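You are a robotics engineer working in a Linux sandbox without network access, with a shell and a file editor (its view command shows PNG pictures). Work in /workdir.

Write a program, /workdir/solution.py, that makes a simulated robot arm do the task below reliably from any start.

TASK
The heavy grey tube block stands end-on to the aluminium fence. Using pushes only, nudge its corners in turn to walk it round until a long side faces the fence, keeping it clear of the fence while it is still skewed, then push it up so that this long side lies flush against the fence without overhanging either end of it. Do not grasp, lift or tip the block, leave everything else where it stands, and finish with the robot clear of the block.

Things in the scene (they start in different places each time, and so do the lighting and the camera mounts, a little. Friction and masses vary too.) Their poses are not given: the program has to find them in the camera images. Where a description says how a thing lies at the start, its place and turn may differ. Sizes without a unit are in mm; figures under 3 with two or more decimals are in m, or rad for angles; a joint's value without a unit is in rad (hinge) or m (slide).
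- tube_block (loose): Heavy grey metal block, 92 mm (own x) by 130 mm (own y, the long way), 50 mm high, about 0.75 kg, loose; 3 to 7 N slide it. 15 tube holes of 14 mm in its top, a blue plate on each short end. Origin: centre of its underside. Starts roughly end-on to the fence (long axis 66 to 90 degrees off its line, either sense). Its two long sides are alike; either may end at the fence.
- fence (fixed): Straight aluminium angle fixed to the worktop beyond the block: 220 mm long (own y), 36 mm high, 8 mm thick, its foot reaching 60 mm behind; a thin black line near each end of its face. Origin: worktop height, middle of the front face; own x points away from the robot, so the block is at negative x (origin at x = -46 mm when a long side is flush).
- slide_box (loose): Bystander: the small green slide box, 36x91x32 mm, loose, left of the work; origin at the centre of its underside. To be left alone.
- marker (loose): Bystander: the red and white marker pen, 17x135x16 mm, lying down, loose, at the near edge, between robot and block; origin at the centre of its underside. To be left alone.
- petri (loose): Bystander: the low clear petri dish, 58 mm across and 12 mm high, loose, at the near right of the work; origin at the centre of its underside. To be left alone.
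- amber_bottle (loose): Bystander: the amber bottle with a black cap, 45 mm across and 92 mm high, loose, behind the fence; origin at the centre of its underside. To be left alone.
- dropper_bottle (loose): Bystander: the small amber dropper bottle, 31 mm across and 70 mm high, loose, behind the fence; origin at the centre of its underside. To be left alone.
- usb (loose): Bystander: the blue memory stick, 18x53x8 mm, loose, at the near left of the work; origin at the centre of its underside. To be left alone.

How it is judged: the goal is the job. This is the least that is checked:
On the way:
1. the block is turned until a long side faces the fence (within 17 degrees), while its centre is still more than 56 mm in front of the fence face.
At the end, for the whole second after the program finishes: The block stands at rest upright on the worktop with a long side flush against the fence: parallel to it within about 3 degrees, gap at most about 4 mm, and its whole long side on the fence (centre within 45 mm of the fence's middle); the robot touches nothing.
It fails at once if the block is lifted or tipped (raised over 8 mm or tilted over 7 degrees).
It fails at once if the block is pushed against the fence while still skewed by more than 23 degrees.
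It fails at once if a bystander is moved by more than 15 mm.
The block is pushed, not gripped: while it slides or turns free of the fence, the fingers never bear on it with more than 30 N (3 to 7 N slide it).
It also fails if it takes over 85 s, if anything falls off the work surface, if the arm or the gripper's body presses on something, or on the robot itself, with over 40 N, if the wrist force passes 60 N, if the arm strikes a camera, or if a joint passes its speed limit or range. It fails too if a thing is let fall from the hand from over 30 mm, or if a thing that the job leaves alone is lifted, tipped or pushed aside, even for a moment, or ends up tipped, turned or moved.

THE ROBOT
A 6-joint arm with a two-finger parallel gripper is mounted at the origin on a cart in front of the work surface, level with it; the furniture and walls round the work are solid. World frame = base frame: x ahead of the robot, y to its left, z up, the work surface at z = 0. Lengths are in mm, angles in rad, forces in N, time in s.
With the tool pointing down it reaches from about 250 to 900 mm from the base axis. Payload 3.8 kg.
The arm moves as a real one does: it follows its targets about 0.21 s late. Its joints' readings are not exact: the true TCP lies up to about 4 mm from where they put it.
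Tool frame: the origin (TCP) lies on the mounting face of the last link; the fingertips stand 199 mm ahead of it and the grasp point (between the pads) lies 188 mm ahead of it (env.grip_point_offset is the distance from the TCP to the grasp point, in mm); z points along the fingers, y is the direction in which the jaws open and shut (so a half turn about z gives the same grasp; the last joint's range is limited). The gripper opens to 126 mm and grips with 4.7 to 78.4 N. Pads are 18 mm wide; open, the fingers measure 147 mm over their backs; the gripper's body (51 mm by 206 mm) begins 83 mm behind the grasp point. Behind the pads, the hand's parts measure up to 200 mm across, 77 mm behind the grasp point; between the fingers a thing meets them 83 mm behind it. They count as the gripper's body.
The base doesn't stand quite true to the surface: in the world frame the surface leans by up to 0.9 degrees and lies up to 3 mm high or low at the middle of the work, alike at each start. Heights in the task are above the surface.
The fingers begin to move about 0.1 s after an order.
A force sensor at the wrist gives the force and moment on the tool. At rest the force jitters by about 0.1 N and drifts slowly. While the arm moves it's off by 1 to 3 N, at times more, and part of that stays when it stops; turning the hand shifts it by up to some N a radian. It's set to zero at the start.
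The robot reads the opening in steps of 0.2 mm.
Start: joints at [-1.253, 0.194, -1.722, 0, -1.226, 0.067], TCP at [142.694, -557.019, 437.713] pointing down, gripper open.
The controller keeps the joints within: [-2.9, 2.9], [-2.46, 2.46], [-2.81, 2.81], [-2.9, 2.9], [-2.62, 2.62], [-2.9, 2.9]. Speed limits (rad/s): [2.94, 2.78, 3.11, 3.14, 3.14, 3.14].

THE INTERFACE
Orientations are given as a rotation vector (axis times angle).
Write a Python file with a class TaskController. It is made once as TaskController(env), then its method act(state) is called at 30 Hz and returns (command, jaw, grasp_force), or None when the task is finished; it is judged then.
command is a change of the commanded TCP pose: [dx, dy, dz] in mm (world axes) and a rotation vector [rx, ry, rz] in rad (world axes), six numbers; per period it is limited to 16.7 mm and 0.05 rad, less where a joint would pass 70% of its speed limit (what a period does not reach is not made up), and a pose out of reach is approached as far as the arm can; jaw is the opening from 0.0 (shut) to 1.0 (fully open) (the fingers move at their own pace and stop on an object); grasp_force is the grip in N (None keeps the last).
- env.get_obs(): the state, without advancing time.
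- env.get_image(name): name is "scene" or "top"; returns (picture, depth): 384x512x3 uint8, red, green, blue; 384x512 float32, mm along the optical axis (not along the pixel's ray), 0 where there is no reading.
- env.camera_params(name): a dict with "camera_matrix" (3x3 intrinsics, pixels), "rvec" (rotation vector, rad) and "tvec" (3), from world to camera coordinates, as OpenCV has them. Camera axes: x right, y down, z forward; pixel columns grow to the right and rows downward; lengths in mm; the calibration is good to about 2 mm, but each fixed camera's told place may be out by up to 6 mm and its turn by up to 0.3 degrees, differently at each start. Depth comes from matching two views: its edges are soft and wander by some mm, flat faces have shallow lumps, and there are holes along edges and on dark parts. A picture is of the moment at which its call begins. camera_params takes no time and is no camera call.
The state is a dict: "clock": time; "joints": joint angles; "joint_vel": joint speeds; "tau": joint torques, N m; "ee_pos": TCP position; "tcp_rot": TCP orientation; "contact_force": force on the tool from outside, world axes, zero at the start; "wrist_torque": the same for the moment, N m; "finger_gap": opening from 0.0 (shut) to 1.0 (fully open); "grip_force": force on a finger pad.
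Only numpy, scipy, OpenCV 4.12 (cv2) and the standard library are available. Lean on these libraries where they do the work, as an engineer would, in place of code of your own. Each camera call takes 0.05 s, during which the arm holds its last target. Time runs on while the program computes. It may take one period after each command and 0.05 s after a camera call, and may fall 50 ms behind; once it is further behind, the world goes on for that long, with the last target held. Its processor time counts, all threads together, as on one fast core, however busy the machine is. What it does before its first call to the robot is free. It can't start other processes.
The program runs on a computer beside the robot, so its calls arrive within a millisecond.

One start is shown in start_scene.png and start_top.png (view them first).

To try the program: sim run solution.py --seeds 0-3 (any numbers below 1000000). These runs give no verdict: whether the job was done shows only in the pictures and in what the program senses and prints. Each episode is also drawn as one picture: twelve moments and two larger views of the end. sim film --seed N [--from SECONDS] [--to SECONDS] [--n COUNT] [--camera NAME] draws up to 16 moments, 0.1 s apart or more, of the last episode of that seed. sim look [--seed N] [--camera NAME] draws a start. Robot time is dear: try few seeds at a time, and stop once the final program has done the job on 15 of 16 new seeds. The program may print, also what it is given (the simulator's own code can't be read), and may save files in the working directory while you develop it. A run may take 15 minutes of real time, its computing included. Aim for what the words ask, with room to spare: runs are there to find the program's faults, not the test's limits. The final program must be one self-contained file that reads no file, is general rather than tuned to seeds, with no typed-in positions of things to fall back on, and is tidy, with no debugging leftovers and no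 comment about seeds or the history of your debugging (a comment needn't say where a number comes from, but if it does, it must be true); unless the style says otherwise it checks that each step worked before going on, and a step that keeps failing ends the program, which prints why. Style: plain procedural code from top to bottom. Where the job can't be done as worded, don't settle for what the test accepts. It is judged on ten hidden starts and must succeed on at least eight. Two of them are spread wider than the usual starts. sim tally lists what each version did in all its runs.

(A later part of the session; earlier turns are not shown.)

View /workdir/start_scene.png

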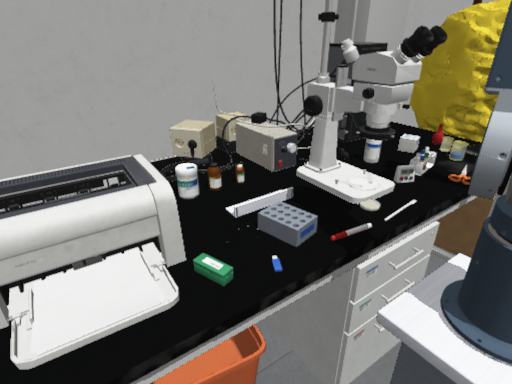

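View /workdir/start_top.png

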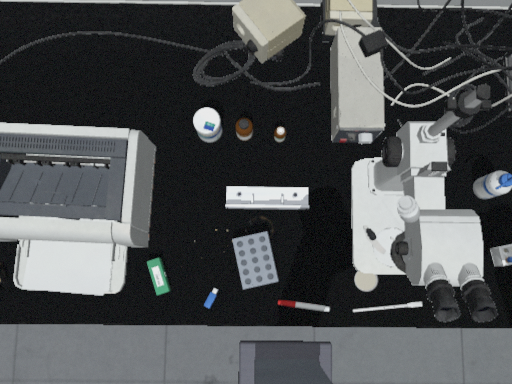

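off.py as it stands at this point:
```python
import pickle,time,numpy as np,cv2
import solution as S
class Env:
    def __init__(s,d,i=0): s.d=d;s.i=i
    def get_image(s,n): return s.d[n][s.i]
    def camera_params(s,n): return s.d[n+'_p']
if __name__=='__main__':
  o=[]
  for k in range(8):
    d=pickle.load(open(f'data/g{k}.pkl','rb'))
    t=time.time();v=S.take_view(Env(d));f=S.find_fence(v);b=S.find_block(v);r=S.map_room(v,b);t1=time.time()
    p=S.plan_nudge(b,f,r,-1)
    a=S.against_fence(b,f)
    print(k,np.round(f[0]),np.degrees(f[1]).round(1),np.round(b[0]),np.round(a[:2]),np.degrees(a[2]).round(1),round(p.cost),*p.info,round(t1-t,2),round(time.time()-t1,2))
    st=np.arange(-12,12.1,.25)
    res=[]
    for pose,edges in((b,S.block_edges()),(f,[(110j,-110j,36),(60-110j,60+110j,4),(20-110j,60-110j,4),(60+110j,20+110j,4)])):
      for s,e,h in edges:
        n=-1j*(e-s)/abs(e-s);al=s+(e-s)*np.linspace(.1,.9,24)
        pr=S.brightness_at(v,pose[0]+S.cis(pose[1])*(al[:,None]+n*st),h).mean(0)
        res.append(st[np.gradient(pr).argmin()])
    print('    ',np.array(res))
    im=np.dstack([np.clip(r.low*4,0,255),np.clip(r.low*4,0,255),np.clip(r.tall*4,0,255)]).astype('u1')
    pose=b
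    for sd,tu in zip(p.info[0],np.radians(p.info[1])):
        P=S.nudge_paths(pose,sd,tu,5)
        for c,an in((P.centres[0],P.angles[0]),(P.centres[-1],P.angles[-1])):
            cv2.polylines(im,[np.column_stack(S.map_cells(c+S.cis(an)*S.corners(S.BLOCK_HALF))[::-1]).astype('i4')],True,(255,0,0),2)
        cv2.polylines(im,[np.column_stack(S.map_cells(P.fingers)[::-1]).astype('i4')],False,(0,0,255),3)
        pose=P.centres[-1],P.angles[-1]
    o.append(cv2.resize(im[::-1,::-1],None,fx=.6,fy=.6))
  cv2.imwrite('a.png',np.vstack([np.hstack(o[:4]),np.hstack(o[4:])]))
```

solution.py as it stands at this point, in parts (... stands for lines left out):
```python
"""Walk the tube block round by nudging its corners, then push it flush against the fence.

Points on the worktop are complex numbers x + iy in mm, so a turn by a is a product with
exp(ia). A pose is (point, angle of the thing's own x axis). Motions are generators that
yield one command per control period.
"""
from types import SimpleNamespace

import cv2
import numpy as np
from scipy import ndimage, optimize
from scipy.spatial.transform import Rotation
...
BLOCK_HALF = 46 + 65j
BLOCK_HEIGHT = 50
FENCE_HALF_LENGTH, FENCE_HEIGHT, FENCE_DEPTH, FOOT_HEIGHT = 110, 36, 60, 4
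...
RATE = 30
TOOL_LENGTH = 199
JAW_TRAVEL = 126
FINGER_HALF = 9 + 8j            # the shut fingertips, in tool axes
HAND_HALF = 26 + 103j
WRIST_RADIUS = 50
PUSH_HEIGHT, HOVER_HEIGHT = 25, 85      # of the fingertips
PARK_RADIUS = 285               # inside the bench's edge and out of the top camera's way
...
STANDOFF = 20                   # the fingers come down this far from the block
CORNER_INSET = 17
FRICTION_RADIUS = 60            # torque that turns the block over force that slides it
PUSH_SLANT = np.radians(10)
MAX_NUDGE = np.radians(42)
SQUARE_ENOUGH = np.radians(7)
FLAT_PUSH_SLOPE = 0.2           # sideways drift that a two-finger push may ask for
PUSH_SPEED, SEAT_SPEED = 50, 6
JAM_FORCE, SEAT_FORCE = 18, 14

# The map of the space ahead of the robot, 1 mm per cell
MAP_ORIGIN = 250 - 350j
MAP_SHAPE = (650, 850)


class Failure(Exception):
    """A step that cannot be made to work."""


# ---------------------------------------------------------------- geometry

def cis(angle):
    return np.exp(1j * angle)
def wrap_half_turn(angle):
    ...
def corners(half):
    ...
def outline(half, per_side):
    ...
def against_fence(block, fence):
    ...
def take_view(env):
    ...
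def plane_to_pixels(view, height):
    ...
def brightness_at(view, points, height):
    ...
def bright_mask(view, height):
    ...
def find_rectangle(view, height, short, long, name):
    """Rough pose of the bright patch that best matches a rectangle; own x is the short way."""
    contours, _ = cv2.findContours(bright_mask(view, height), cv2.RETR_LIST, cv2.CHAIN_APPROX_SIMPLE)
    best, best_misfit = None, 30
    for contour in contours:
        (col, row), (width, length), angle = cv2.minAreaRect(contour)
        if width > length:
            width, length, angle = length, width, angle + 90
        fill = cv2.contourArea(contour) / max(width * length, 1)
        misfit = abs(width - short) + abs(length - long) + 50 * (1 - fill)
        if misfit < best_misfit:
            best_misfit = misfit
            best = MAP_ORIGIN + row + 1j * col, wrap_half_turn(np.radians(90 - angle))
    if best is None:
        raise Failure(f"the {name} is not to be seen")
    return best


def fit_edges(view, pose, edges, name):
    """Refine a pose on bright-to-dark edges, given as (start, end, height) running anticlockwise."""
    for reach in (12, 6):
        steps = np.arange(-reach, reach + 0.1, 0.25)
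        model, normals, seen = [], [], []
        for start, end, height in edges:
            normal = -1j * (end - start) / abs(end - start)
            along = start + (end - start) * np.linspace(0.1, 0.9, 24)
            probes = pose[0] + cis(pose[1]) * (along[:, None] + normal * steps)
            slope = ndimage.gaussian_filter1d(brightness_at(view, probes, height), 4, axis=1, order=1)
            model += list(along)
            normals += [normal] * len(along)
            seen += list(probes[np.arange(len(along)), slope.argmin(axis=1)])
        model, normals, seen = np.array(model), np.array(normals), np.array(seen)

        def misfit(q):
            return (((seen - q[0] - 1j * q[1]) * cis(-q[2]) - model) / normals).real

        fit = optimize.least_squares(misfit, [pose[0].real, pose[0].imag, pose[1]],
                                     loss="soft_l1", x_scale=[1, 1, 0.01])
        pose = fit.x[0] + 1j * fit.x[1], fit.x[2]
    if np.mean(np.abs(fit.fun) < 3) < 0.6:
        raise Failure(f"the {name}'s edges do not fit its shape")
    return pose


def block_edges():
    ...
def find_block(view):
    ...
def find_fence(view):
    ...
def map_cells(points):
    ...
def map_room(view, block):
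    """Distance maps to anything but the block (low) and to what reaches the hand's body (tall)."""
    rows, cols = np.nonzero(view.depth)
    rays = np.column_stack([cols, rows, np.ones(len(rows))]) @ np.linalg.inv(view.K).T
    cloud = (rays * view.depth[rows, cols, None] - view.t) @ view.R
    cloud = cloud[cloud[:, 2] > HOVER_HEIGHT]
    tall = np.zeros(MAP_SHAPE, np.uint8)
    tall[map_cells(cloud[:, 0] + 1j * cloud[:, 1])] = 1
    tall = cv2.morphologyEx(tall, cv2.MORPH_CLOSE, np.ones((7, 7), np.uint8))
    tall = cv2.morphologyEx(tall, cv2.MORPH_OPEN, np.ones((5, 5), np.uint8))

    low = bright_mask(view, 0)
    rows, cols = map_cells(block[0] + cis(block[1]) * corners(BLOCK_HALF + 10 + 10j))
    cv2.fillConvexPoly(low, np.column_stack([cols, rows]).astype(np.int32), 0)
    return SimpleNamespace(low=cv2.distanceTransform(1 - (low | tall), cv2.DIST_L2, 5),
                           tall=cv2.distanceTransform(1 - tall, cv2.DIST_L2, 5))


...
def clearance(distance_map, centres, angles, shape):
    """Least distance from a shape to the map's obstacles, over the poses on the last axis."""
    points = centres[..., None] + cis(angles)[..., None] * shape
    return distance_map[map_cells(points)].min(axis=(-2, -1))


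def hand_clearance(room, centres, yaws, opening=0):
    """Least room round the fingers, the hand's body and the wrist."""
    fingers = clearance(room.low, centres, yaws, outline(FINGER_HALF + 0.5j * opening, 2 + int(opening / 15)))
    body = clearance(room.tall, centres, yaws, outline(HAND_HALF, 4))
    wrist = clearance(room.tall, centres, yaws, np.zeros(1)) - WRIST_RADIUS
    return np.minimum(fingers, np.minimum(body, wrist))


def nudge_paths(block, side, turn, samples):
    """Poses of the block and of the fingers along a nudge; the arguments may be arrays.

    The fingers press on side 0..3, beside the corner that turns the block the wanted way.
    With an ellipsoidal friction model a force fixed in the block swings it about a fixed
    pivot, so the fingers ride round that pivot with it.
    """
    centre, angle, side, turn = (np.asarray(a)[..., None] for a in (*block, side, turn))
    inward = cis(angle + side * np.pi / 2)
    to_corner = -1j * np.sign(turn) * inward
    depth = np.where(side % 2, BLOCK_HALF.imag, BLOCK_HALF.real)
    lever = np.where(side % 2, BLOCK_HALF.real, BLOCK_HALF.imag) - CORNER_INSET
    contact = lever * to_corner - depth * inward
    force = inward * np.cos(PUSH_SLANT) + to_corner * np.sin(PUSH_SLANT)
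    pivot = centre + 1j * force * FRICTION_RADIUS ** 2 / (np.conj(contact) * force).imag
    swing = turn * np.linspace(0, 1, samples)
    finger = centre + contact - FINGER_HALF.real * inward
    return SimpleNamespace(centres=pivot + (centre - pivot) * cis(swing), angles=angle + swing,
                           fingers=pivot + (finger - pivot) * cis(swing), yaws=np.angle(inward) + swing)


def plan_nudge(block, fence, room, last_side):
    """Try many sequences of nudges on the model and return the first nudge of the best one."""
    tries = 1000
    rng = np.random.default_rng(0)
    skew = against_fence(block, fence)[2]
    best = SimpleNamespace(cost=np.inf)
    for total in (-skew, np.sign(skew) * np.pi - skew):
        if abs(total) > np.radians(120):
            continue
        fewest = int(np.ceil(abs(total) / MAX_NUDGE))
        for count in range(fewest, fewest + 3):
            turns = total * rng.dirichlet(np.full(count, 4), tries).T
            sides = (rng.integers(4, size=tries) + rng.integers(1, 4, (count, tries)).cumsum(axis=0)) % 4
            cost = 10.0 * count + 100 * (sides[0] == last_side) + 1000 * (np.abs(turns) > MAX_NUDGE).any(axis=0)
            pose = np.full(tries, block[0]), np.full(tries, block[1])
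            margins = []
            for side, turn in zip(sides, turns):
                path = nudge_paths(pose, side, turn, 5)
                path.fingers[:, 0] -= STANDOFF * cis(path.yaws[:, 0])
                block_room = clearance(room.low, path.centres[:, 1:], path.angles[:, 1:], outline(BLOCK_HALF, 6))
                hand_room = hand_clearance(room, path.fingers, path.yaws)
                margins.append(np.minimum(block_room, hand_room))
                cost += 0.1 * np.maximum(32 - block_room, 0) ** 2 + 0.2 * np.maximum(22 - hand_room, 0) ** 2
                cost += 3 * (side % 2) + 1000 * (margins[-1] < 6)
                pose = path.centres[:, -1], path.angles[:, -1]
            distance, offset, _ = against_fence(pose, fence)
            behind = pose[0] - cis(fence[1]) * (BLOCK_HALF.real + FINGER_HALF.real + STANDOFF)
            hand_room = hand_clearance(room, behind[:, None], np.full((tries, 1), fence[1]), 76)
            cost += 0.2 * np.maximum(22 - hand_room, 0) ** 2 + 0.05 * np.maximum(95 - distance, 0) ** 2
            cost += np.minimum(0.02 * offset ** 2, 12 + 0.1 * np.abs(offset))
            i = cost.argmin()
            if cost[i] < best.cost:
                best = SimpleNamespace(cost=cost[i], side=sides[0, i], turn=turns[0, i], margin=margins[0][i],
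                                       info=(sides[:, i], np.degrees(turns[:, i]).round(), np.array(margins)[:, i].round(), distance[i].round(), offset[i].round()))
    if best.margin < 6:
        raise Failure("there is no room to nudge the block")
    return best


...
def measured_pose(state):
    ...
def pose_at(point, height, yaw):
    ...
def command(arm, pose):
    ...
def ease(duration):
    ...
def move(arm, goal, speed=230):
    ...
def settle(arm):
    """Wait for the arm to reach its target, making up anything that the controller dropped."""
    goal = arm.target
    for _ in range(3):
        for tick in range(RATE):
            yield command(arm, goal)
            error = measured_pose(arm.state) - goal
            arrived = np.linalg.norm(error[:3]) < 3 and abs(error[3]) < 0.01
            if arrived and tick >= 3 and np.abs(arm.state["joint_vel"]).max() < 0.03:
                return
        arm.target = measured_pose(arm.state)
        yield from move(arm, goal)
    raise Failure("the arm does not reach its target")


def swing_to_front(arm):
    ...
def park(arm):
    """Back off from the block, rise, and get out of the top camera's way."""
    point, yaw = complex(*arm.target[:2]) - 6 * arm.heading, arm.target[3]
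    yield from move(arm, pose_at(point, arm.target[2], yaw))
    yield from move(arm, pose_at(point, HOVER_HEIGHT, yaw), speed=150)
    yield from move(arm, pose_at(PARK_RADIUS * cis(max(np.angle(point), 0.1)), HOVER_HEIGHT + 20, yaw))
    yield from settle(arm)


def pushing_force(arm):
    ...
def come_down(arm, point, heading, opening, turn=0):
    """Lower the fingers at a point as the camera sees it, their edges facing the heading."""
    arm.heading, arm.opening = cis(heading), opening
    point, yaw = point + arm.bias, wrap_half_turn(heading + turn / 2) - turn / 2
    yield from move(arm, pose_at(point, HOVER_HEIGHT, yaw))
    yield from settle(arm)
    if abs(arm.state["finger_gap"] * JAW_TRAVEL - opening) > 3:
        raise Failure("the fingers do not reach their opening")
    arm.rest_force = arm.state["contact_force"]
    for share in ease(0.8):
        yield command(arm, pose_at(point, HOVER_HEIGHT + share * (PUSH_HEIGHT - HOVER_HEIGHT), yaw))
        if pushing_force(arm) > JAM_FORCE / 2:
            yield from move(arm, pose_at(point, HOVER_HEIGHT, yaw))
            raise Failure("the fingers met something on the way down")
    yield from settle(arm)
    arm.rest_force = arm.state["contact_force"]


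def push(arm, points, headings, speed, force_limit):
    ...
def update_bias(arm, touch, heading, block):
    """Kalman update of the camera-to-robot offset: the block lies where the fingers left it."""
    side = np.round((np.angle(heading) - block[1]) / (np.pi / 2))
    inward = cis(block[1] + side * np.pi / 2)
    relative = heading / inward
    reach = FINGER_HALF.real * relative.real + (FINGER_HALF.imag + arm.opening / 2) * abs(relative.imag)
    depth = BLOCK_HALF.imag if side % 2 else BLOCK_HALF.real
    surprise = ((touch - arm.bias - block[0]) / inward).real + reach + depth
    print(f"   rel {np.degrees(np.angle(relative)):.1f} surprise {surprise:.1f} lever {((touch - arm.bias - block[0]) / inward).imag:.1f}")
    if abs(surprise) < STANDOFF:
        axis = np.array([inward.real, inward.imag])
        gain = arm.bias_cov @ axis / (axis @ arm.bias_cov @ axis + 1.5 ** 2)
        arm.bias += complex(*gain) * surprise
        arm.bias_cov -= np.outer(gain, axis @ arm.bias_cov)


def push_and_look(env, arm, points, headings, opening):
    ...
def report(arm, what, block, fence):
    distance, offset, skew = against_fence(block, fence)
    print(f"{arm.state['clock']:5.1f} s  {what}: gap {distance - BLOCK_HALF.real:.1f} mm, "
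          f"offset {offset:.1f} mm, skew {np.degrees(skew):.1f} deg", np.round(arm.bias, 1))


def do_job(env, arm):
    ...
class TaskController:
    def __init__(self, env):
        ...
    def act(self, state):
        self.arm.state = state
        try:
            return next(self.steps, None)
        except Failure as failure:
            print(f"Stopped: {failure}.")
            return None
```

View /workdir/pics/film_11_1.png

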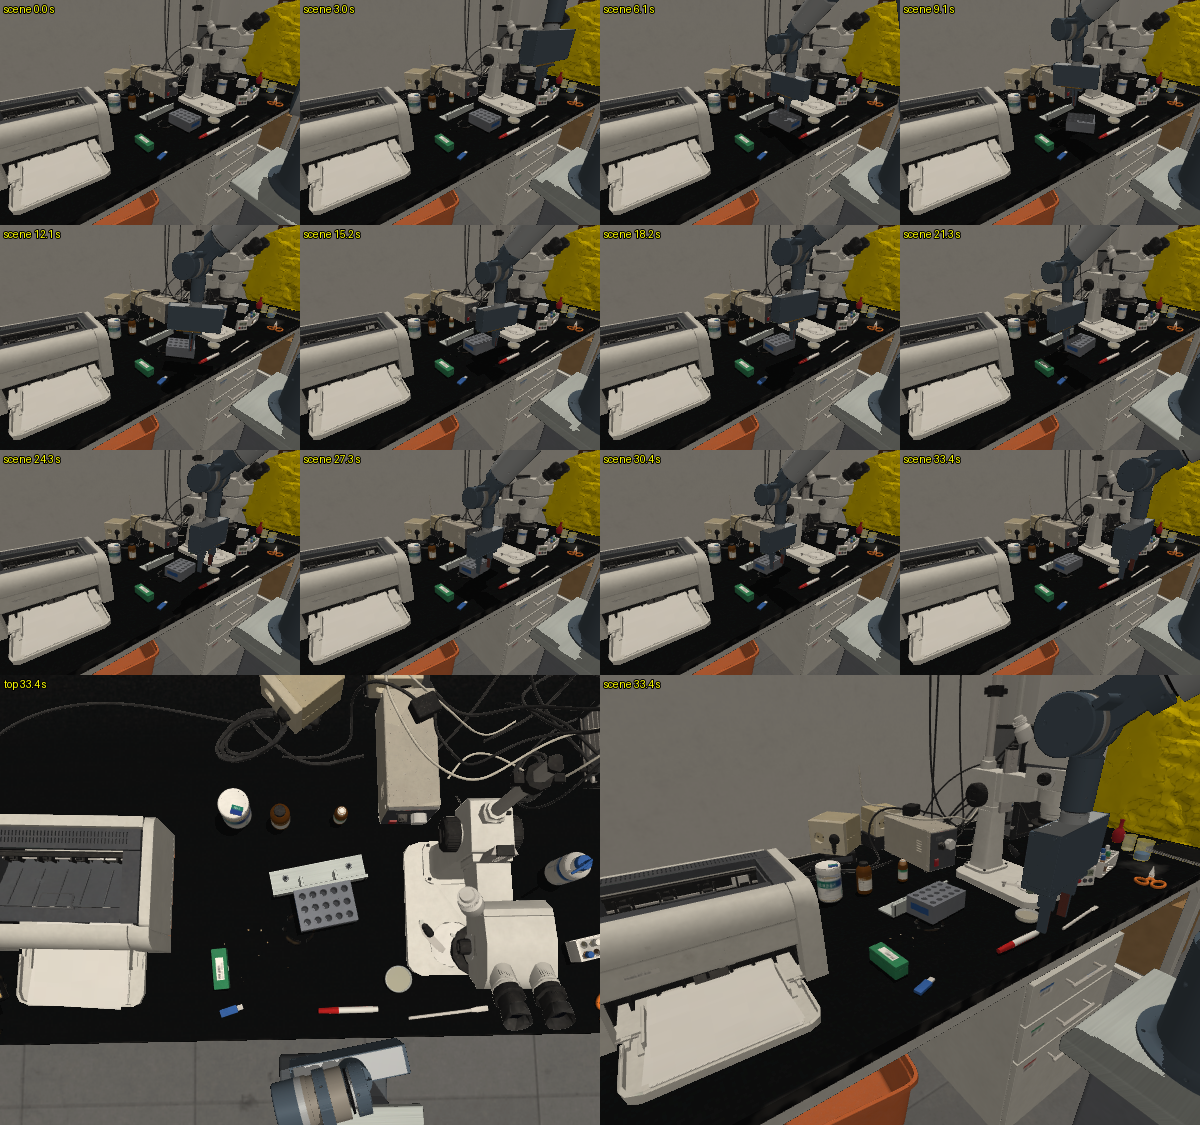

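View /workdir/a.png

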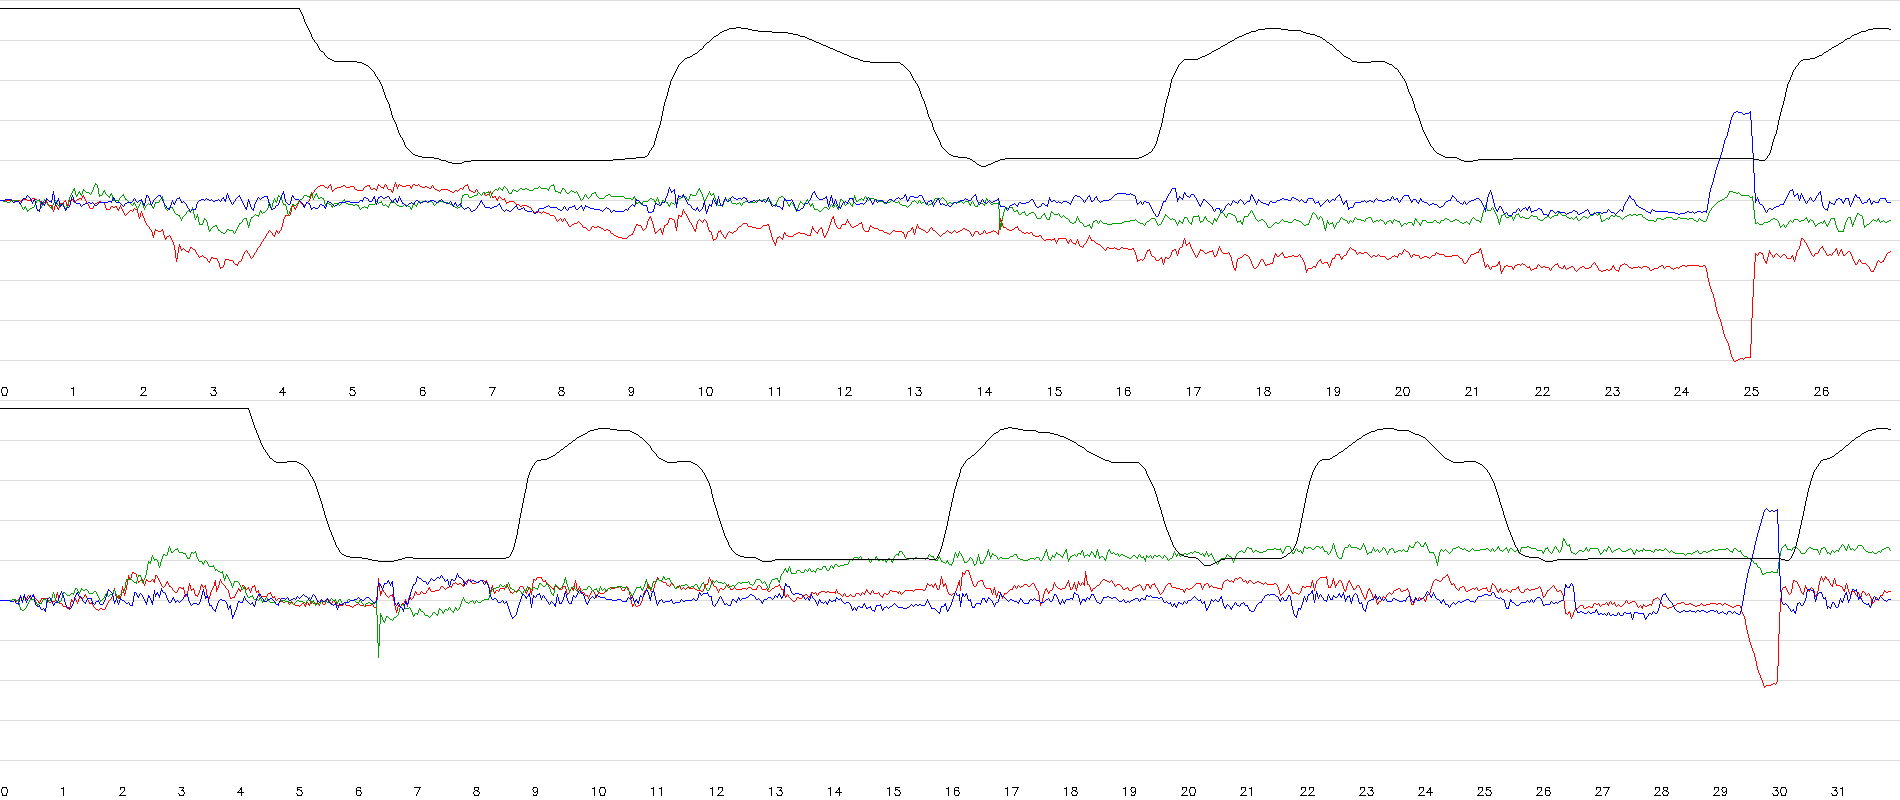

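```bash
cd /workdir; cat > solution.py <<'E'
"""Walk the tube block round by nudging its corners, then push it flush against the fence.

Points on the worktop are complex numbers x + iy in mm, so a turn by a is a product with
exp(ia). A pose is (point, angle of the thing's own x axis). Motions are generators that
yield one command per control period. The job itself is do_job, at the bottom.
"""
from types import SimpleNamespace

import cv2
import numpy as np
from scipy import ndimage, optimize
from scipy.spatial.transform import Rotation

# Things
BLOCK_HALF = 46 + 65j
BLOCK_HEIGHT = 50
FENCE_HALF_LENGTH, FENCE_HEIGHT, FENCE_DEPTH, FOOT_HEIGHT = 110, 36, 60, 4

# Robot
RATE = 30
TOOL_LENGTH = 199
JAW_TRAVEL = 126
FINGER_HALF = 9 + 8j                    # the shut fingertips, in tool axes
HAND_HALF = 26 + 103j
WRIST_RADIUS = 50
PUSH_HEIGHT, HOVER_HEIGHT = 25, 85      # of the fingertips
PARK_RADIUS = 285                       # near the base, out of the top camera's way

# Pushing
STANDOFF = 20                           # the fingers come down this far from the block
CORNER_INSET = 17
FRICTION_RADIUS = 51                    # torque that turns the block over force that slides it
PUSH_SLANT = np.radians(10)
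MAX_NUDGE = np.radians(40)
LONG_SIDE_OPENING, END_OPENING = 76, 44
DRIFT_SLOPE = 0.2                       # sideways share that a two-finger push may have
LEAST_ROOM = 5
PUSH_SPEED, SEAT_SPEED = 40, 6
JAM_FORCE, SEAT_FORCE, LANDING_FORCE = 18, 13, 8

# When a step counts as done
SQUARE_ENOUGH = np.radians(6)
CENTRED_ENOUGH = 15
FINAL_GAP, FINAL_OFFSET, FINAL_SKEW = 3, 38, np.radians(2)

# The map of the space ahead of the robot, 1 mm per cell, rows along x
MAP_ORIGIN = 250 - 350j
MAP_SHAPE = (650, 850)


class Failure(Exception):
    """A step that cannot be made to work."""


# ---------------------------------------------------------------- geometry

def cis(angle):
    return np.exp(1j * angle)


def wrap_half_turn(angle):
    return (angle + np.pi / 2) % np.pi - np.pi / 2


def corners(half):
    return np.array([half, -np.conj(half), -half, np.conj(half)])


def outline(half, per_side):
    ring = corners(half)
    return np.linspace(ring, np.roll(ring, -1), per_side, endpoint=False).ravel()


def side_facing(block, heading):
    """The block's side, 0..3, that a push along the heading meets; the even sides are long."""
    return int(np.round((heading - block[1]) / (np.pi / 2))) % 4


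def against_fence(block, fence):
    """The block's gap to the fence if it were square, its offset along the fence, and its skew."""
    local = (block[0] - fence[0]) * cis(-fence[1])
    return -local.real - BLOCK_HALF.real, local.imag, wrap_half_turn(block[1] - fence[1])


def map_cells(points):
    offset = points - MAP_ORIGIN
    return (np.clip(offset.real, 0, MAP_SHAPE[0] - 1).astype(int),
            np.clip(offset.imag, 0, MAP_SHAPE[1] - 1).astype(int))


# ---------------------------------------------------------------- vision

def take_view(env):
    colour, depth = env.get_image("top")
    camera = env.camera_params("top")
    return SimpleNamespace(bright=colour.max(axis=2).astype(np.float32), depth=depth,
                           K=camera["camera_matrix"], R=cv2.Rodrigues(camera["rvec"])[0],
                           t=np.ravel(camera["tvec"]))


def brightness_at(view, points, height):
    """Sample the picture at a 2-D array of points lying at the given height."""
    homography = view.K @ np.column_stack([view.R[:, :2], view.R[:, 2] * height + view.t])
    plane = np.stack([points.real, points.imag], axis=-1).astype(np.float32)
    return cv2.remap(view.bright, cv2.perspectiveTransform(plane, homography), None,
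                     cv2.INTER_CUBIC, borderMode=cv2.BORDER_REPLICATE)


def find_rectangle(view, height, half, angles, name):
    """Rough pose of the best match to a bright rectangle on the black worktop."""
    cell, border = 3, 4
    template = np.pad(np.ones((round(2 * half.real / cell), round(2 * half.imag / cell)), np.float32), border)
    ticks = np.arange(-140, 141) * cell
    grid = ticks[:, None] + 1j * ticks
    to_middle = cell * (complex(*template.shape) - (1 + 1j)) / 2
    best, best_score = None, 0.5
    for angle in angles:
        points = MAP_ORIGIN + complex(*MAP_SHAPE) / 2 + grid * cis(angle)
        scores = cv2.matchTemplate(brightness_at(view, points, height), template, cv2.TM_CCOEFF_NORMED)
        _, score, _, (col, row) = cv2.minMaxLoc(scores)
        if score > best_score:
            best, best_score = (points[row, col] + to_middle * cis(angle), angle), score
    if best is None:
        raise Failure(f"the {name} is not to be seen")
    return best


def fit_edges(view, pose, edges, name):
    """Refine a pose on bright-to-dark edges, given as (start, end, height) running anticlockwise."""
    for reach in (12, 6):
        steps = np.arange(-reach, reach + 0.1, 0.25)
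        model, normals, seen = [], [], []
        for start, end, height in edges:
            normal = -1j * (end - start) / abs(end - start)
            along = start + (end - start) * np.linspace(0.1, 0.9, 24)
            probes = pose[0] + cis(pose[1]) * (along[:, None] + normal * steps)
            slope = ndimage.gaussian_filter1d(brightness_at(view, probes, height), 4, axis=1, order=1)
            model += list(along)
            normals += [normal] * len(along)
            seen += list(probes[np.arange(len(along)), slope.argmin(axis=1)])
        model, normals, seen = np.array(model), np.array(normals), np.array(seen)

        def misfit(q):
            return (((seen - q[0] - 1j * q[1]) * cis(-q[2]) - model) / normals).real

        fit = optimize.least_squares(misfit, [pose[0].real, pose[0].imag, pose[1]],
                                     loss="soft_l1", x_scale=[1, 1, 0.01])
        pose = fit.x[0] + 1j * fit.x[1], fit.x[2]
    if np.mean(np.abs(fit.fun) < 3) < 0.6:
        raise Failure(f"the {name}'s edges do not fit its shape")
    return pose


def find_fence(view):
    centre, angle = find_rectangle(view, FOOT_HEIGHT, FENCE_DEPTH / 2 + 1j * FENCE_HALF_LENGTH,
                                   np.radians(np.arange(-45, 46, 3)), "fence")
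    end, back = 1j * FENCE_HALF_LENGTH, FENCE_DEPTH
    edges = [(end, -end, FENCE_HEIGHT), (back - end, back + end, FOOT_HEIGHT),
             (back / 3 - end, back - end, FOOT_HEIGHT), (back + end, back / 3 + end, FOOT_HEIGHT)]
    return fit_edges(view, (centre - cis(angle) * back / 2, angle), edges, "fence")


def find_block(view, fence):
    rough = find_rectangle(view, BLOCK_HEIGHT, BLOCK_HALF, fence[1] + np.radians(np.arange(-90, 90, 5)), "block")
    ring = corners(BLOCK_HALF)
    edges = [(ring[i], ring[(i + 1) % 4], BLOCK_HEIGHT) for i in range(4)]
    if against_fence(rough, fence)[0] < 15:
        edges.pop()                     # the far side has the bright fence behind it
    return fit_edges(view, rough, edges, "block")


def map_room(view, block):
    """Distance maps to anything but the block (low) and to what reaches the hand's body (tall)."""
    rows, cols = np.nonzero(view.depth)
    rays = np.column_stack([cols, rows, np.ones(len(rows))]) @ np.linalg.inv(view.K).T
    cloud = (rays * view.depth[rows, cols, None] - view.t) @ view.R
    cloud = cloud[cloud[:, 2] > HOVER_HEIGHT]
    tall = np.zeros(MAP_SHAPE, np.uint8)
    tall[map_cells(cloud[:, 0] + 1j * cloud[:, 1])] = 1
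    tall = cv2.morphologyEx(tall, cv2.MORPH_CLOSE, np.ones((7, 7), np.uint8))
    tall = cv2.morphologyEx(tall, cv2.MORPH_OPEN, np.ones((5, 5), np.uint8))

    rows, cols = np.indices(MAP_SHAPE)
    plan = brightness_at(view, MAP_ORIGIN + rows + 1j * cols, 0).clip(0, 255).astype(np.uint8)
    _, low = cv2.threshold(plan, 0, 1, cv2.THRESH_BINARY | cv2.THRESH_OTSU)
    eye = -view.t @ view.R
    base = block[0] + cis(block[1]) * corners(BLOCK_HALF + 2 + 2j)
    top = base + (base - complex(*eye[:2])) * BLOCK_HEIGHT / (eye[2] - BLOCK_HEIGHT)
    rows, cols = map_cells(np.append(base, top))
    cv2.fillConvexPoly(low, cv2.convexHull(np.column_stack([cols, rows]).astype(np.int32)), 0)
    low = cv2.morphologyEx(low, cv2.MORPH_OPEN, np.ones((7, 7), np.uint8))
    return SimpleNamespace(low=cv2.distanceTransform(1 - (low | tall), cv2.DIST_L2, 5),
                           tall=cv2.distanceTransform(1 - tall, cv2.DIST_L2, 5))


# ---------------------------------------------------------------- planning

def clearance(distance_map, centres, angles, shape):
    """Least distance from a shape to the map's obstacles, over the poses on the last axis."""
    points = centres[..., None] + cis(angles)[..., None] * shape
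    return distance_map[map_cells(points)].min(axis=(-2, -1))


def hand_clearance(room, centres, yaws, opening):
    """Least room round the fingers, the hand's body and the wrist."""
    tips = outline(FINGER_HALF + 0.5j * opening, 2 + opening // 15)
    fingers = clearance(room.low, centres, yaws, tips)
    body = clearance(room.tall, centres, yaws, outline(HAND_HALF, 6))
    wrist = clearance(room.tall, centres, yaws, np.zeros(1)) - WRIST_RADIUS
    return np.minimum(fingers, np.minimum(body, wrist))


def nudge_path(block, side, turn, samples):
    """Poses of the block and of the fingers along a nudge; the arguments may be arrays.

    The fingers press on the given side, beside the corner that turns the block the wanted way.
    With an ellipsoidal friction model a force fixed in the block swings it about a fixed
    pivot, so the fingers ride round that pivot with it.
    """
    centre, angle, side, turn = (np.asarray(a)[..., None] for a in (*block, side, turn))
    inward = cis(angle + side * np.pi / 2)
    to_corner = -1j * np.sign(turn) * inward
    depth = np.where(side % 2, BLOCK_HALF.imag, BLOCK_HALF.real)
    lever = np.where(side % 2, BLOCK_HALF.real, BLOCK_HALF.imag) - CORNER_INSET
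    contact = lever * to_corner - depth * inward
    force = inward * np.cos(PUSH_SLANT) + to_corner * np.sin(PUSH_SLANT)
    pivot = centre + 1j * force * FRICTION_RADIUS ** 2 / (np.conj(contact) * force).imag
    swing = turn * np.linspace(0, 1, samples)
    finger = centre + contact - FINGER_HALF.real * inward
    return SimpleNamespace(centres=pivot + (centre - pivot) * cis(swing), angles=angle + swing,
                           fingers=pivot + (finger - pivot) * cis(swing), yaws=np.angle(inward) + swing)


def shortfall(wanted, actual):
    return np.maximum(wanted - actual, 0) ** 2


def rate_nudges(block, fence, room, sides, turns):
    """Cost of sequences of nudges (one per column), and the room that each first nudge leaves."""
    pose = np.full(sides.shape[1], block[0]), np.full(sides.shape[1], block[1])
    cost, margins = 0, []
    for side, turn in zip(sides, turns):
        path = nudge_path(pose, side, turn, 6)
        path.fingers[:, 0] -= STANDOFF * cis(path.yaws[:, 0])
        block_room = clearance(room.low, path.centres[:, 1:], path.angles[:, 1:], outline(BLOCK_HALF, 10))
        hand_room = hand_clearance(room, path.fingers, path.yaws, 0)
        margins.append(np.minimum(block_room, hand_room))
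        cost += 10 + 4 * (side % 2) + 0.1 * shortfall(32, block_room) + 0.2 * shortfall(24, hand_room)
        cost += 1000 * (margins[-1] < LEAST_ROOM) + 1000 * (np.abs(turn) > MAX_NUDGE)
        pose = path.centres[:, -1], path.angles[:, -1]

    # The sequence should leave the block before the fence's middle, with room for the last push.
    gap, offset, _ = against_fence(pose, fence)
    behind = pose[0] - cis(fence[1]) * (BLOCK_HALF.real + FINGER_HALF.real + STANDOFF)
    hand_room = hand_clearance(room, behind[:, None], np.array([fence[1]]), LONG_SIDE_OPENING)
    cost += 0.2 * shortfall(24, hand_room) + 0.05 * shortfall(50, gap)
    cost += np.minimum(0.02 * offset ** 2, 10 + 0.2 * np.abs(offset))
    return cost, margins[0]


def plan_nudge(block, fence, room, last_side):
    """Try many ways round on the model and return the path of the best one's first nudge."""
    tries = 600
    rng = np.random.default_rng(0)
    skew = against_fence(block, fence)[2]
    best, best_cost = None, np.inf
    for total in (-skew, np.sign(skew) * np.pi - skew):
        if abs(total) > np.radians(120):
            continue
        fewest = int(np.ceil(abs(total) / MAX_NUDGE))
        for count in range(fewest, fewest + 3):
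            turns = total * rng.dirichlet(np.full(count, 4), tries).T
            sides = (rng.integers(4, size=tries) + rng.integers(1, 4, (count, tries)).cumsum(axis=0)) % 4
            cost, margin = rate_nudges(block, fence, room, sides, turns)
            cost = np.where(margin < LEAST_ROOM, np.inf, cost + 100 * (sides[0] == last_side))
            i = cost.argmin()
            if cost[i] < best_cost:
                best, best_cost = (sides[0, i], turns[0, i]), cost[i]
    if best is None:
        raise Failure("there is no room to nudge the block")
    return nudge_path(block, *best, 20)


def flat_path(block, heading, shift):
    """Poses of the block and of the open fingers as they slide it, square on, by a shift."""
    depth = BLOCK_HALF.imag if side_facing(block, heading) % 2 else BLOCK_HALF.real
    centres = block[0] + shift * np.linspace(0, 1, 10)
    return SimpleNamespace(centres=centres, angles=np.full(10, block[1]), yaws=np.full(10, heading),
                           fingers=centres - (depth + FINGER_HALF.real) * cis(heading))


def landing_point(path):
    return path.fingers[0] - STANDOFF * cis(path.yaws[0])


def hand_fits(room, path, opening):
    centres = np.append(landing_point(path), path.fingers[1:])
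    return hand_clearance(room, centres, path.yaws, opening) >= LEAST_ROOM


# ---------------------------------------------------------------- motion

def measured_pose(state):
    """Fingertip x, y and height, and the tool's yaw."""
    x_axis = Rotation.from_rotvec(state["tcp_rot"]).apply([1, 0, 0])
    return np.append(state["ee_pos"] - [0, 0, TOOL_LENGTH], np.arctan2(x_axis[1], x_axis[0]))


def pose_at(point, height, yaw):
    return np.array([point.real, point.imag, height, yaw])


def command(arm, pose):
    step, arm.target = pose - arm.target, pose
    return np.array([*step[:3], 0, 0, step[3]]), arm.opening / JAW_TRAVEL, 10.0


def ease(duration):
    return (1 - np.cos(np.linspace(0, np.pi, int(np.ceil(duration * RATE)) + 1)[1:])) / 2


def move(arm, goal, speed=230):
    start = arm.target
    duration = max(np.linalg.norm((goal - start)[:3]) / speed, abs(goal[3] - start[3]) / 0.9, 0.3)
    for share in ease(duration):
        yield command(arm, start + share * (goal - start))


def settle(arm):
    """Wait for the arm to reach its target, making up anything that the controller dropped."""
    goal = arm.target
    for _ in range(3):
        for tick in range(RATE):
            yield command(arm, goal)
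            error = measured_pose(arm.state) - goal
            arrived = np.linalg.norm(error[:3]) < 3 and abs(error[3]) < 0.01
            if arrived and tick >= 3 and np.abs(arm.state["joint_vel"]).max() < 0.03:
                return
        arm.target = measured_pose(arm.state)
        yield from move(arm, goal)
    raise Failure("the arm does not reach its target")


def swing_to_front(arm):
    """Draw in, then swing round the base, so that the hand passes short of the bench's clutter."""
    x, y, height, yaw = arm.target
    bearing = np.arctan2(y, x)
    yield from move(arm, pose_at(PARK_RADIUS * cis(bearing), height, yaw))
    for share in ease(abs(bearing) / 0.9):
        yield command(arm, pose_at(PARK_RADIUS * cis(bearing * (1 - share)), height, yaw - bearing * share))


def park(arm):
    """Back off from the block, rise, and get out of the top camera's way."""
    point, yaw = complex(*arm.target[:2]) - 6 * cis(arm.heading), arm.target[3]
    yield from move(arm, pose_at(point, arm.target[2], yaw))
    yield from move(arm, pose_at(point, HOVER_HEIGHT, yaw), speed=120)
    yield from move(arm, pose_at(PARK_RADIUS * cis(max(np.angle(point), 0.1)), HOVER_HEIGHT + 20, yaw))
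    yield from settle(arm)


def come_down(arm, path, opening):
    """Lower the fingers short of a path's start, edges forward; return whether they got down."""
    arm.heading, arm.opening = path.yaws[0], opening
    point, middle = landing_point(path) + arm.bias, path.yaws.mean()
    yaw = path.yaws[0] + wrap_half_turn(middle) - middle
    yield from move(arm, pose_at(point, HOVER_HEIGHT, yaw))
    yield from settle(arm)
    if abs(arm.state["finger_gap"] * JAW_TRAVEL - opening) > 3:
        raise Failure("the fingers do not reach their opening")
    rest = arm.state["contact_force"][2]
    for share in ease(1.2):
        yield command(arm, pose_at(point, HOVER_HEIGHT + share * (PUSH_HEIGHT - HOVER_HEIGHT), yaw))
        if arm.state["contact_force"][2] - rest > LANDING_FORCE:
            yield command(arm, pose_at(point, measured_pose(arm.state)[2] + 3, yaw))
            yield from move(arm, pose_at(point, HOVER_HEIGHT, yaw))
            print("The fingers met something on the way down.")
            return False
    yield from settle(arm)
    arm.rest_force = np.array(arm.state["contact_force"])
    return True


def push(arm, points, headings, speed, force_limit):
    """Follow points as the camera sees them; return whether a resistance stopped the fingers."""
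    points = np.append(complex(*arm.target[:2]), points + arm.bias)
    headings = np.append(arm.heading, headings)
    lengths = np.append(0, np.abs(np.diff(points)).cumsum())
    heading_to_yaw = arm.target[3] - arm.heading
    for length in np.linspace(0, lengths[-1], int(np.ceil(lengths[-1] / speed * RATE)) + 1)[1:]:
        arm.heading = np.interp(length, lengths, headings)
        yield command(arm, pose_at(np.interp(length, lengths, points), PUSH_HEIGHT, arm.heading + heading_to_yaw))
        if np.linalg.norm((arm.state["contact_force"] - arm.rest_force)[:2]) > force_limit:
            yield command(arm, np.append(arm.state["ee_pos"][:2], arm.target[2:]))
            return True
    yield from settle(arm)
    return False


def update_bias(arm, touch, block):
    """Kalman update of the camera-to-robot offset: the block lies where the fingers left it."""
    side = side_facing(block, arm.heading)
    inward = cis(block[1] + side * np.pi / 2)
    askew = cis(arm.heading) / inward
    reach = FINGER_HALF.real * askew.real + (FINGER_HALF.imag + arm.opening / 2) * abs(askew.imag)
    depth = BLOCK_HALF.imag if side % 2 else BLOCK_HALF.real
    surprise = ((touch - arm.bias - block[0]) / inward).real + reach + depth
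    axis = np.array([inward.real, inward.imag])
    variance = axis @ arm.bias_cov @ axis + 1.5 ** 2
    if surprise ** 2 < 4 ** 2 * variance:
        gain = arm.bias_cov @ axis / variance
        arm.bias += complex(*gain) * surprise
        arm.bias_cov -= np.outer(gain, axis @ arm.bias_cov)


def push_in_the_open(env, arm, fence, path, opening):
    """Make one push clear of the fence, then look; return the block's new pose."""
    landed = yield from come_down(arm, path, opening)
    if landed and (yield from push(arm, path.fingers, path.yaws, PUSH_SPEED, JAM_FORCE)):
        print("The block resisted, so the push was cut short.")
    touch = complex(*arm.state["ee_pos"][:2])
    yield from park(arm)
    block = find_block(take_view(env), fence)
    if landed:
        update_bias(arm, touch, block)
    return block


def push_home(arm, fence, room, block):
    """Slide the block up with two fingers, creeping at the end; return whether the fence was felt."""
    gap, offset, _ = against_fence(block, fence)
    ahead = cis(fence[1])
    axis = np.array([ahead.real, ahead.imag])
    creep = 7 + 2.5 * np.sqrt(axis @ arm.bias_cov @ axis)
    run = gap - creep
    most_drift = DRIFT_SLOPE * max(run, 0)
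    path = flat_path(block, fence[1], (run + 1j * np.clip(-offset, -most_drift, most_drift)) * ahead)
    if not hand_fits(room, path, LONG_SIDE_OPENING):
        raise Failure("there is no room for the hand behind the block")
    felt = False
    if (yield from come_down(arm, path, LONG_SIDE_OPENING)):
        first = 0 if run > 0 else -1
        if not (yield from push(arm, path.fingers[first:], path.yaws[first:], PUSH_SPEED, JAM_FORCE)):
            beyond = path.fingers[-1:] + (2 * creep + 5) * ahead
            felt = yield from push(arm, beyond, path.yaws[-1:], SEAT_SPEED, SEAT_FORCE)
    yield from park(arm)
    return felt


# ---------------------------------------------------------------- the job

def report(arm, what, block, fence):
    gap, offset, skew = against_fence(block, fence)
    print(f"{arm.state['clock']:5.1f} s  {what}: gap {gap:.1f} mm, offset {offset:.1f} mm, "
          f"skew {np.degrees(skew):.1f} deg")
    return gap, offset, skew


def do_job(env, arm):
    # Find the fence, the block and the room round them.
    view = take_view(env)
    fence = find_fence(view)
    block = find_block(view, fence)
    room = map_room(view, block)
    gap, offset, skew = report(arm, "start", block, fence)
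    yield from swing_to_front(arm)

    # Walk the block round, one corner after another, looking after each nudge.
    last_side, nudges = None, 0
    while abs(skew) > SQUARE_ENOUGH:
        if nudges == 7:
            raise Failure("the nudges do not bring a long side to face the fence")
        path = plan_nudge(block, fence, room, last_side)
        block = yield from push_in_the_open(env, arm, fence, path, 0)
        gap, offset, skew = report(arm, "nudged", block, fence)
        last_side, nudges = side_facing(block, arm.heading), nudges + 1

    # Slide it before the fence's middle if the last push cannot make up the offset.
    for _ in range(2):
        if abs(offset) - DRIFT_SLOPE * gap < CENTRED_ENOUGH:
            break
        heading = fence[1] - np.sign(offset) * np.pi / 2
        path = flat_path(block, heading, abs(offset) * cis(heading))
        block_room = clearance(room.low, path.centres, path.angles, outline(BLOCK_HALF, 10))
        if block_room < LEAST_ROOM or not hand_fits(room, path, END_OPENING):
            break
        block = yield from push_in_the_open(env, arm, fence, path, END_OPENING)
        gap, offset, skew = report(arm, "centred", block, fence)
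    if abs(offset) - DRIFT_SLOPE * gap > FINAL_OFFSET or abs(skew) > 2 * SQUARE_ENOUGH:
        raise Failure("the block cannot be lined up before the fence")

    # Push it flush, and check by feel and by eye.
    for _ in range(3):
        felt = yield from push_home(arm, fence, room, block)
        block = find_block(take_view(env), fence)
        gap, offset, skew = report(arm, "pushed up", block, fence)
        if abs(offset) > FINAL_OFFSET:
            raise Failure("the block has come up too near an end of the fence")
        if felt and gap < FINAL_GAP and abs(skew) < FINAL_SKEW:
            print("Done: the block lies flush against the fence.")
            return
    raise Failure("the block does not come flush against the fence")


class TaskController:
    def __init__(self, env):
        state = env.get_obs()
        self.arm = SimpleNamespace(state=state, target=measured_pose(state), opening=0, heading=0.0,
                                   rest_force=np.zeros(3), bias=0j, bias_cov=np.eye(2) * 6.0 ** 2)
        self.steps = do_job(env, self.arm)

    def act(self, state):
        self.arm.state = state
        try:
            return next(self.steps, None)
        except Failure as failure:
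            print(f"Stopped: {failure}.")
            return None
E
cat > off.py <<'E'
import pickle,time,glob,numpy as np,cv2
import solution as S
cv2.setNumThreads(1)
class Env:
    def __init__(s,d,i=0): s.d=d;s.i=i
    def get_image(s,n): return s.d[n][s.i]
    def camera_params(s,n): return s.d[n+'_p']
if __name__=='__main__':
  mm=cv2.minMaxLoc; sc=[]
  def spy(a):
      r=mm(a); b=a.copy(); c,rr=r[3]; b[max(rr-25,0):rr+25,max(c-25,0):c+25]=0; sc.append((r[1],b.max())); return r
  cv2.minMaxLoc=spy
  def top():
      a=np.array(sc).max(0).round(2); sc.clear(); return a
  o=[]
  for k in range(8):
    d=pickle.load(open(f'data/g{k}.pkl','rb'))
    t=time.time();v=S.take_view(Env(d));f=S.find_fence(v);s1=top();b=S.find_block(v,f);s2=top();r=S.map_room(v,b);t1=time.time()
    p=S.plan_nudge(b,f,r,None)
    a=S.against_fence(b,f)
    rows,cols=np.indices(S.MAP_SHAPE);plan=S.brightness_at(v,S.MAP_ORIGIN+rows+1j*cols,0).clip(0,255).astype('u1')
    print(k,np.round(f[0]),np.degrees(f[1]).round(1),np.round(b[0]),np.round(a[:2]),np.degrees(a[2]).round(1),s1,s2,round(t1-t,2),round(time.time()-t1,2),cv2.threshold(plan,0,1,8)[0])
    im=np.dstack([plan,plan,np.where(r.low==0,255,plan)]).astype('u1');im[r.tall==0,0]=255
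    o.append(cv2.resize(im[::-1,::-1],None,fx=.6,fy=.6))
  cv2.imwrite('a.png',np.vstack([np.hstack(o[:4]),np.hstack(o[4:])]))
  for fn in glob.glob('data/run_*'):
    log,vs=pickle.load(open(fn,'rb'));f=S.find_fence(vs[0]);top()
    for v in vs: print(np.round(S.against_fence(S.find_block(v,f),f)*np.array([1,1,57.3]),1),top())
E
python3 off.py
```

View /workdir/a.png

```text
0 (639+66j) 10.2 (494+35j) [102.  -6.] 86.0 [0.93 0.56] [0.92 0.61] 0.2 0.08 95.0
1 (696+6j) 1.9 (543-4j) [107.  -5.] 74.6 [0.93 0.58] [0.94 0.61] 0.17 0.07 97.0
2 (675+174j) -9.5 (536+213j) [97. 15.] 69.7 [0.92 0.54] [0.89 0.58] 0.17 0.07 99.0
3 (677+39j) -11.4 (546+95j) [93. 29.] -79.0 [0.93 0.55] [0.92 0.59] 0.17 0.07 98.0
4 (591+155j) -2.7 (457+171j) [89. 10.] 82.1 [0.96 0.54] [0.9 0.6] 0.17 0.07 113.0
5 (651+45j) -9.9 (510+61j) [96. -8.] 75.0 [0.93 0.55] [0.94 0.59] 0.17 0.07 108.0
6 (615+63j) -5.2 (462+68j) [107.  -8.] 69.3 [0.93 0.56] [0.93 0.6 ] 0.17 0.06 103.0
7 (675+191j) -6.1 (530+233j) [103.  26.] -75.3 [0.94 0.58] [0.92 0.6 ] 0.17 0.06 104.0
[102.   -5.6  86. ] [0.92 0.61]
[105.8  32.6 -57.1] [0.9 0.6]
[76.3  4.5 -9.7] [0.91 0.68]
[85.4  7.5  1.8] [0.9  0.68]
[-218.6 -248.1  -10.6] [0.68 0.61]
[ 93.1  28.6 -79. ] [0.92 0.59]
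[ 75.5  -9.6 -31.6] [0.91 0.57]
[103.4   2.3   3.7] [0.92 0.66]
[-265.1 -156.6   11.1] [0.66 0.58]
```

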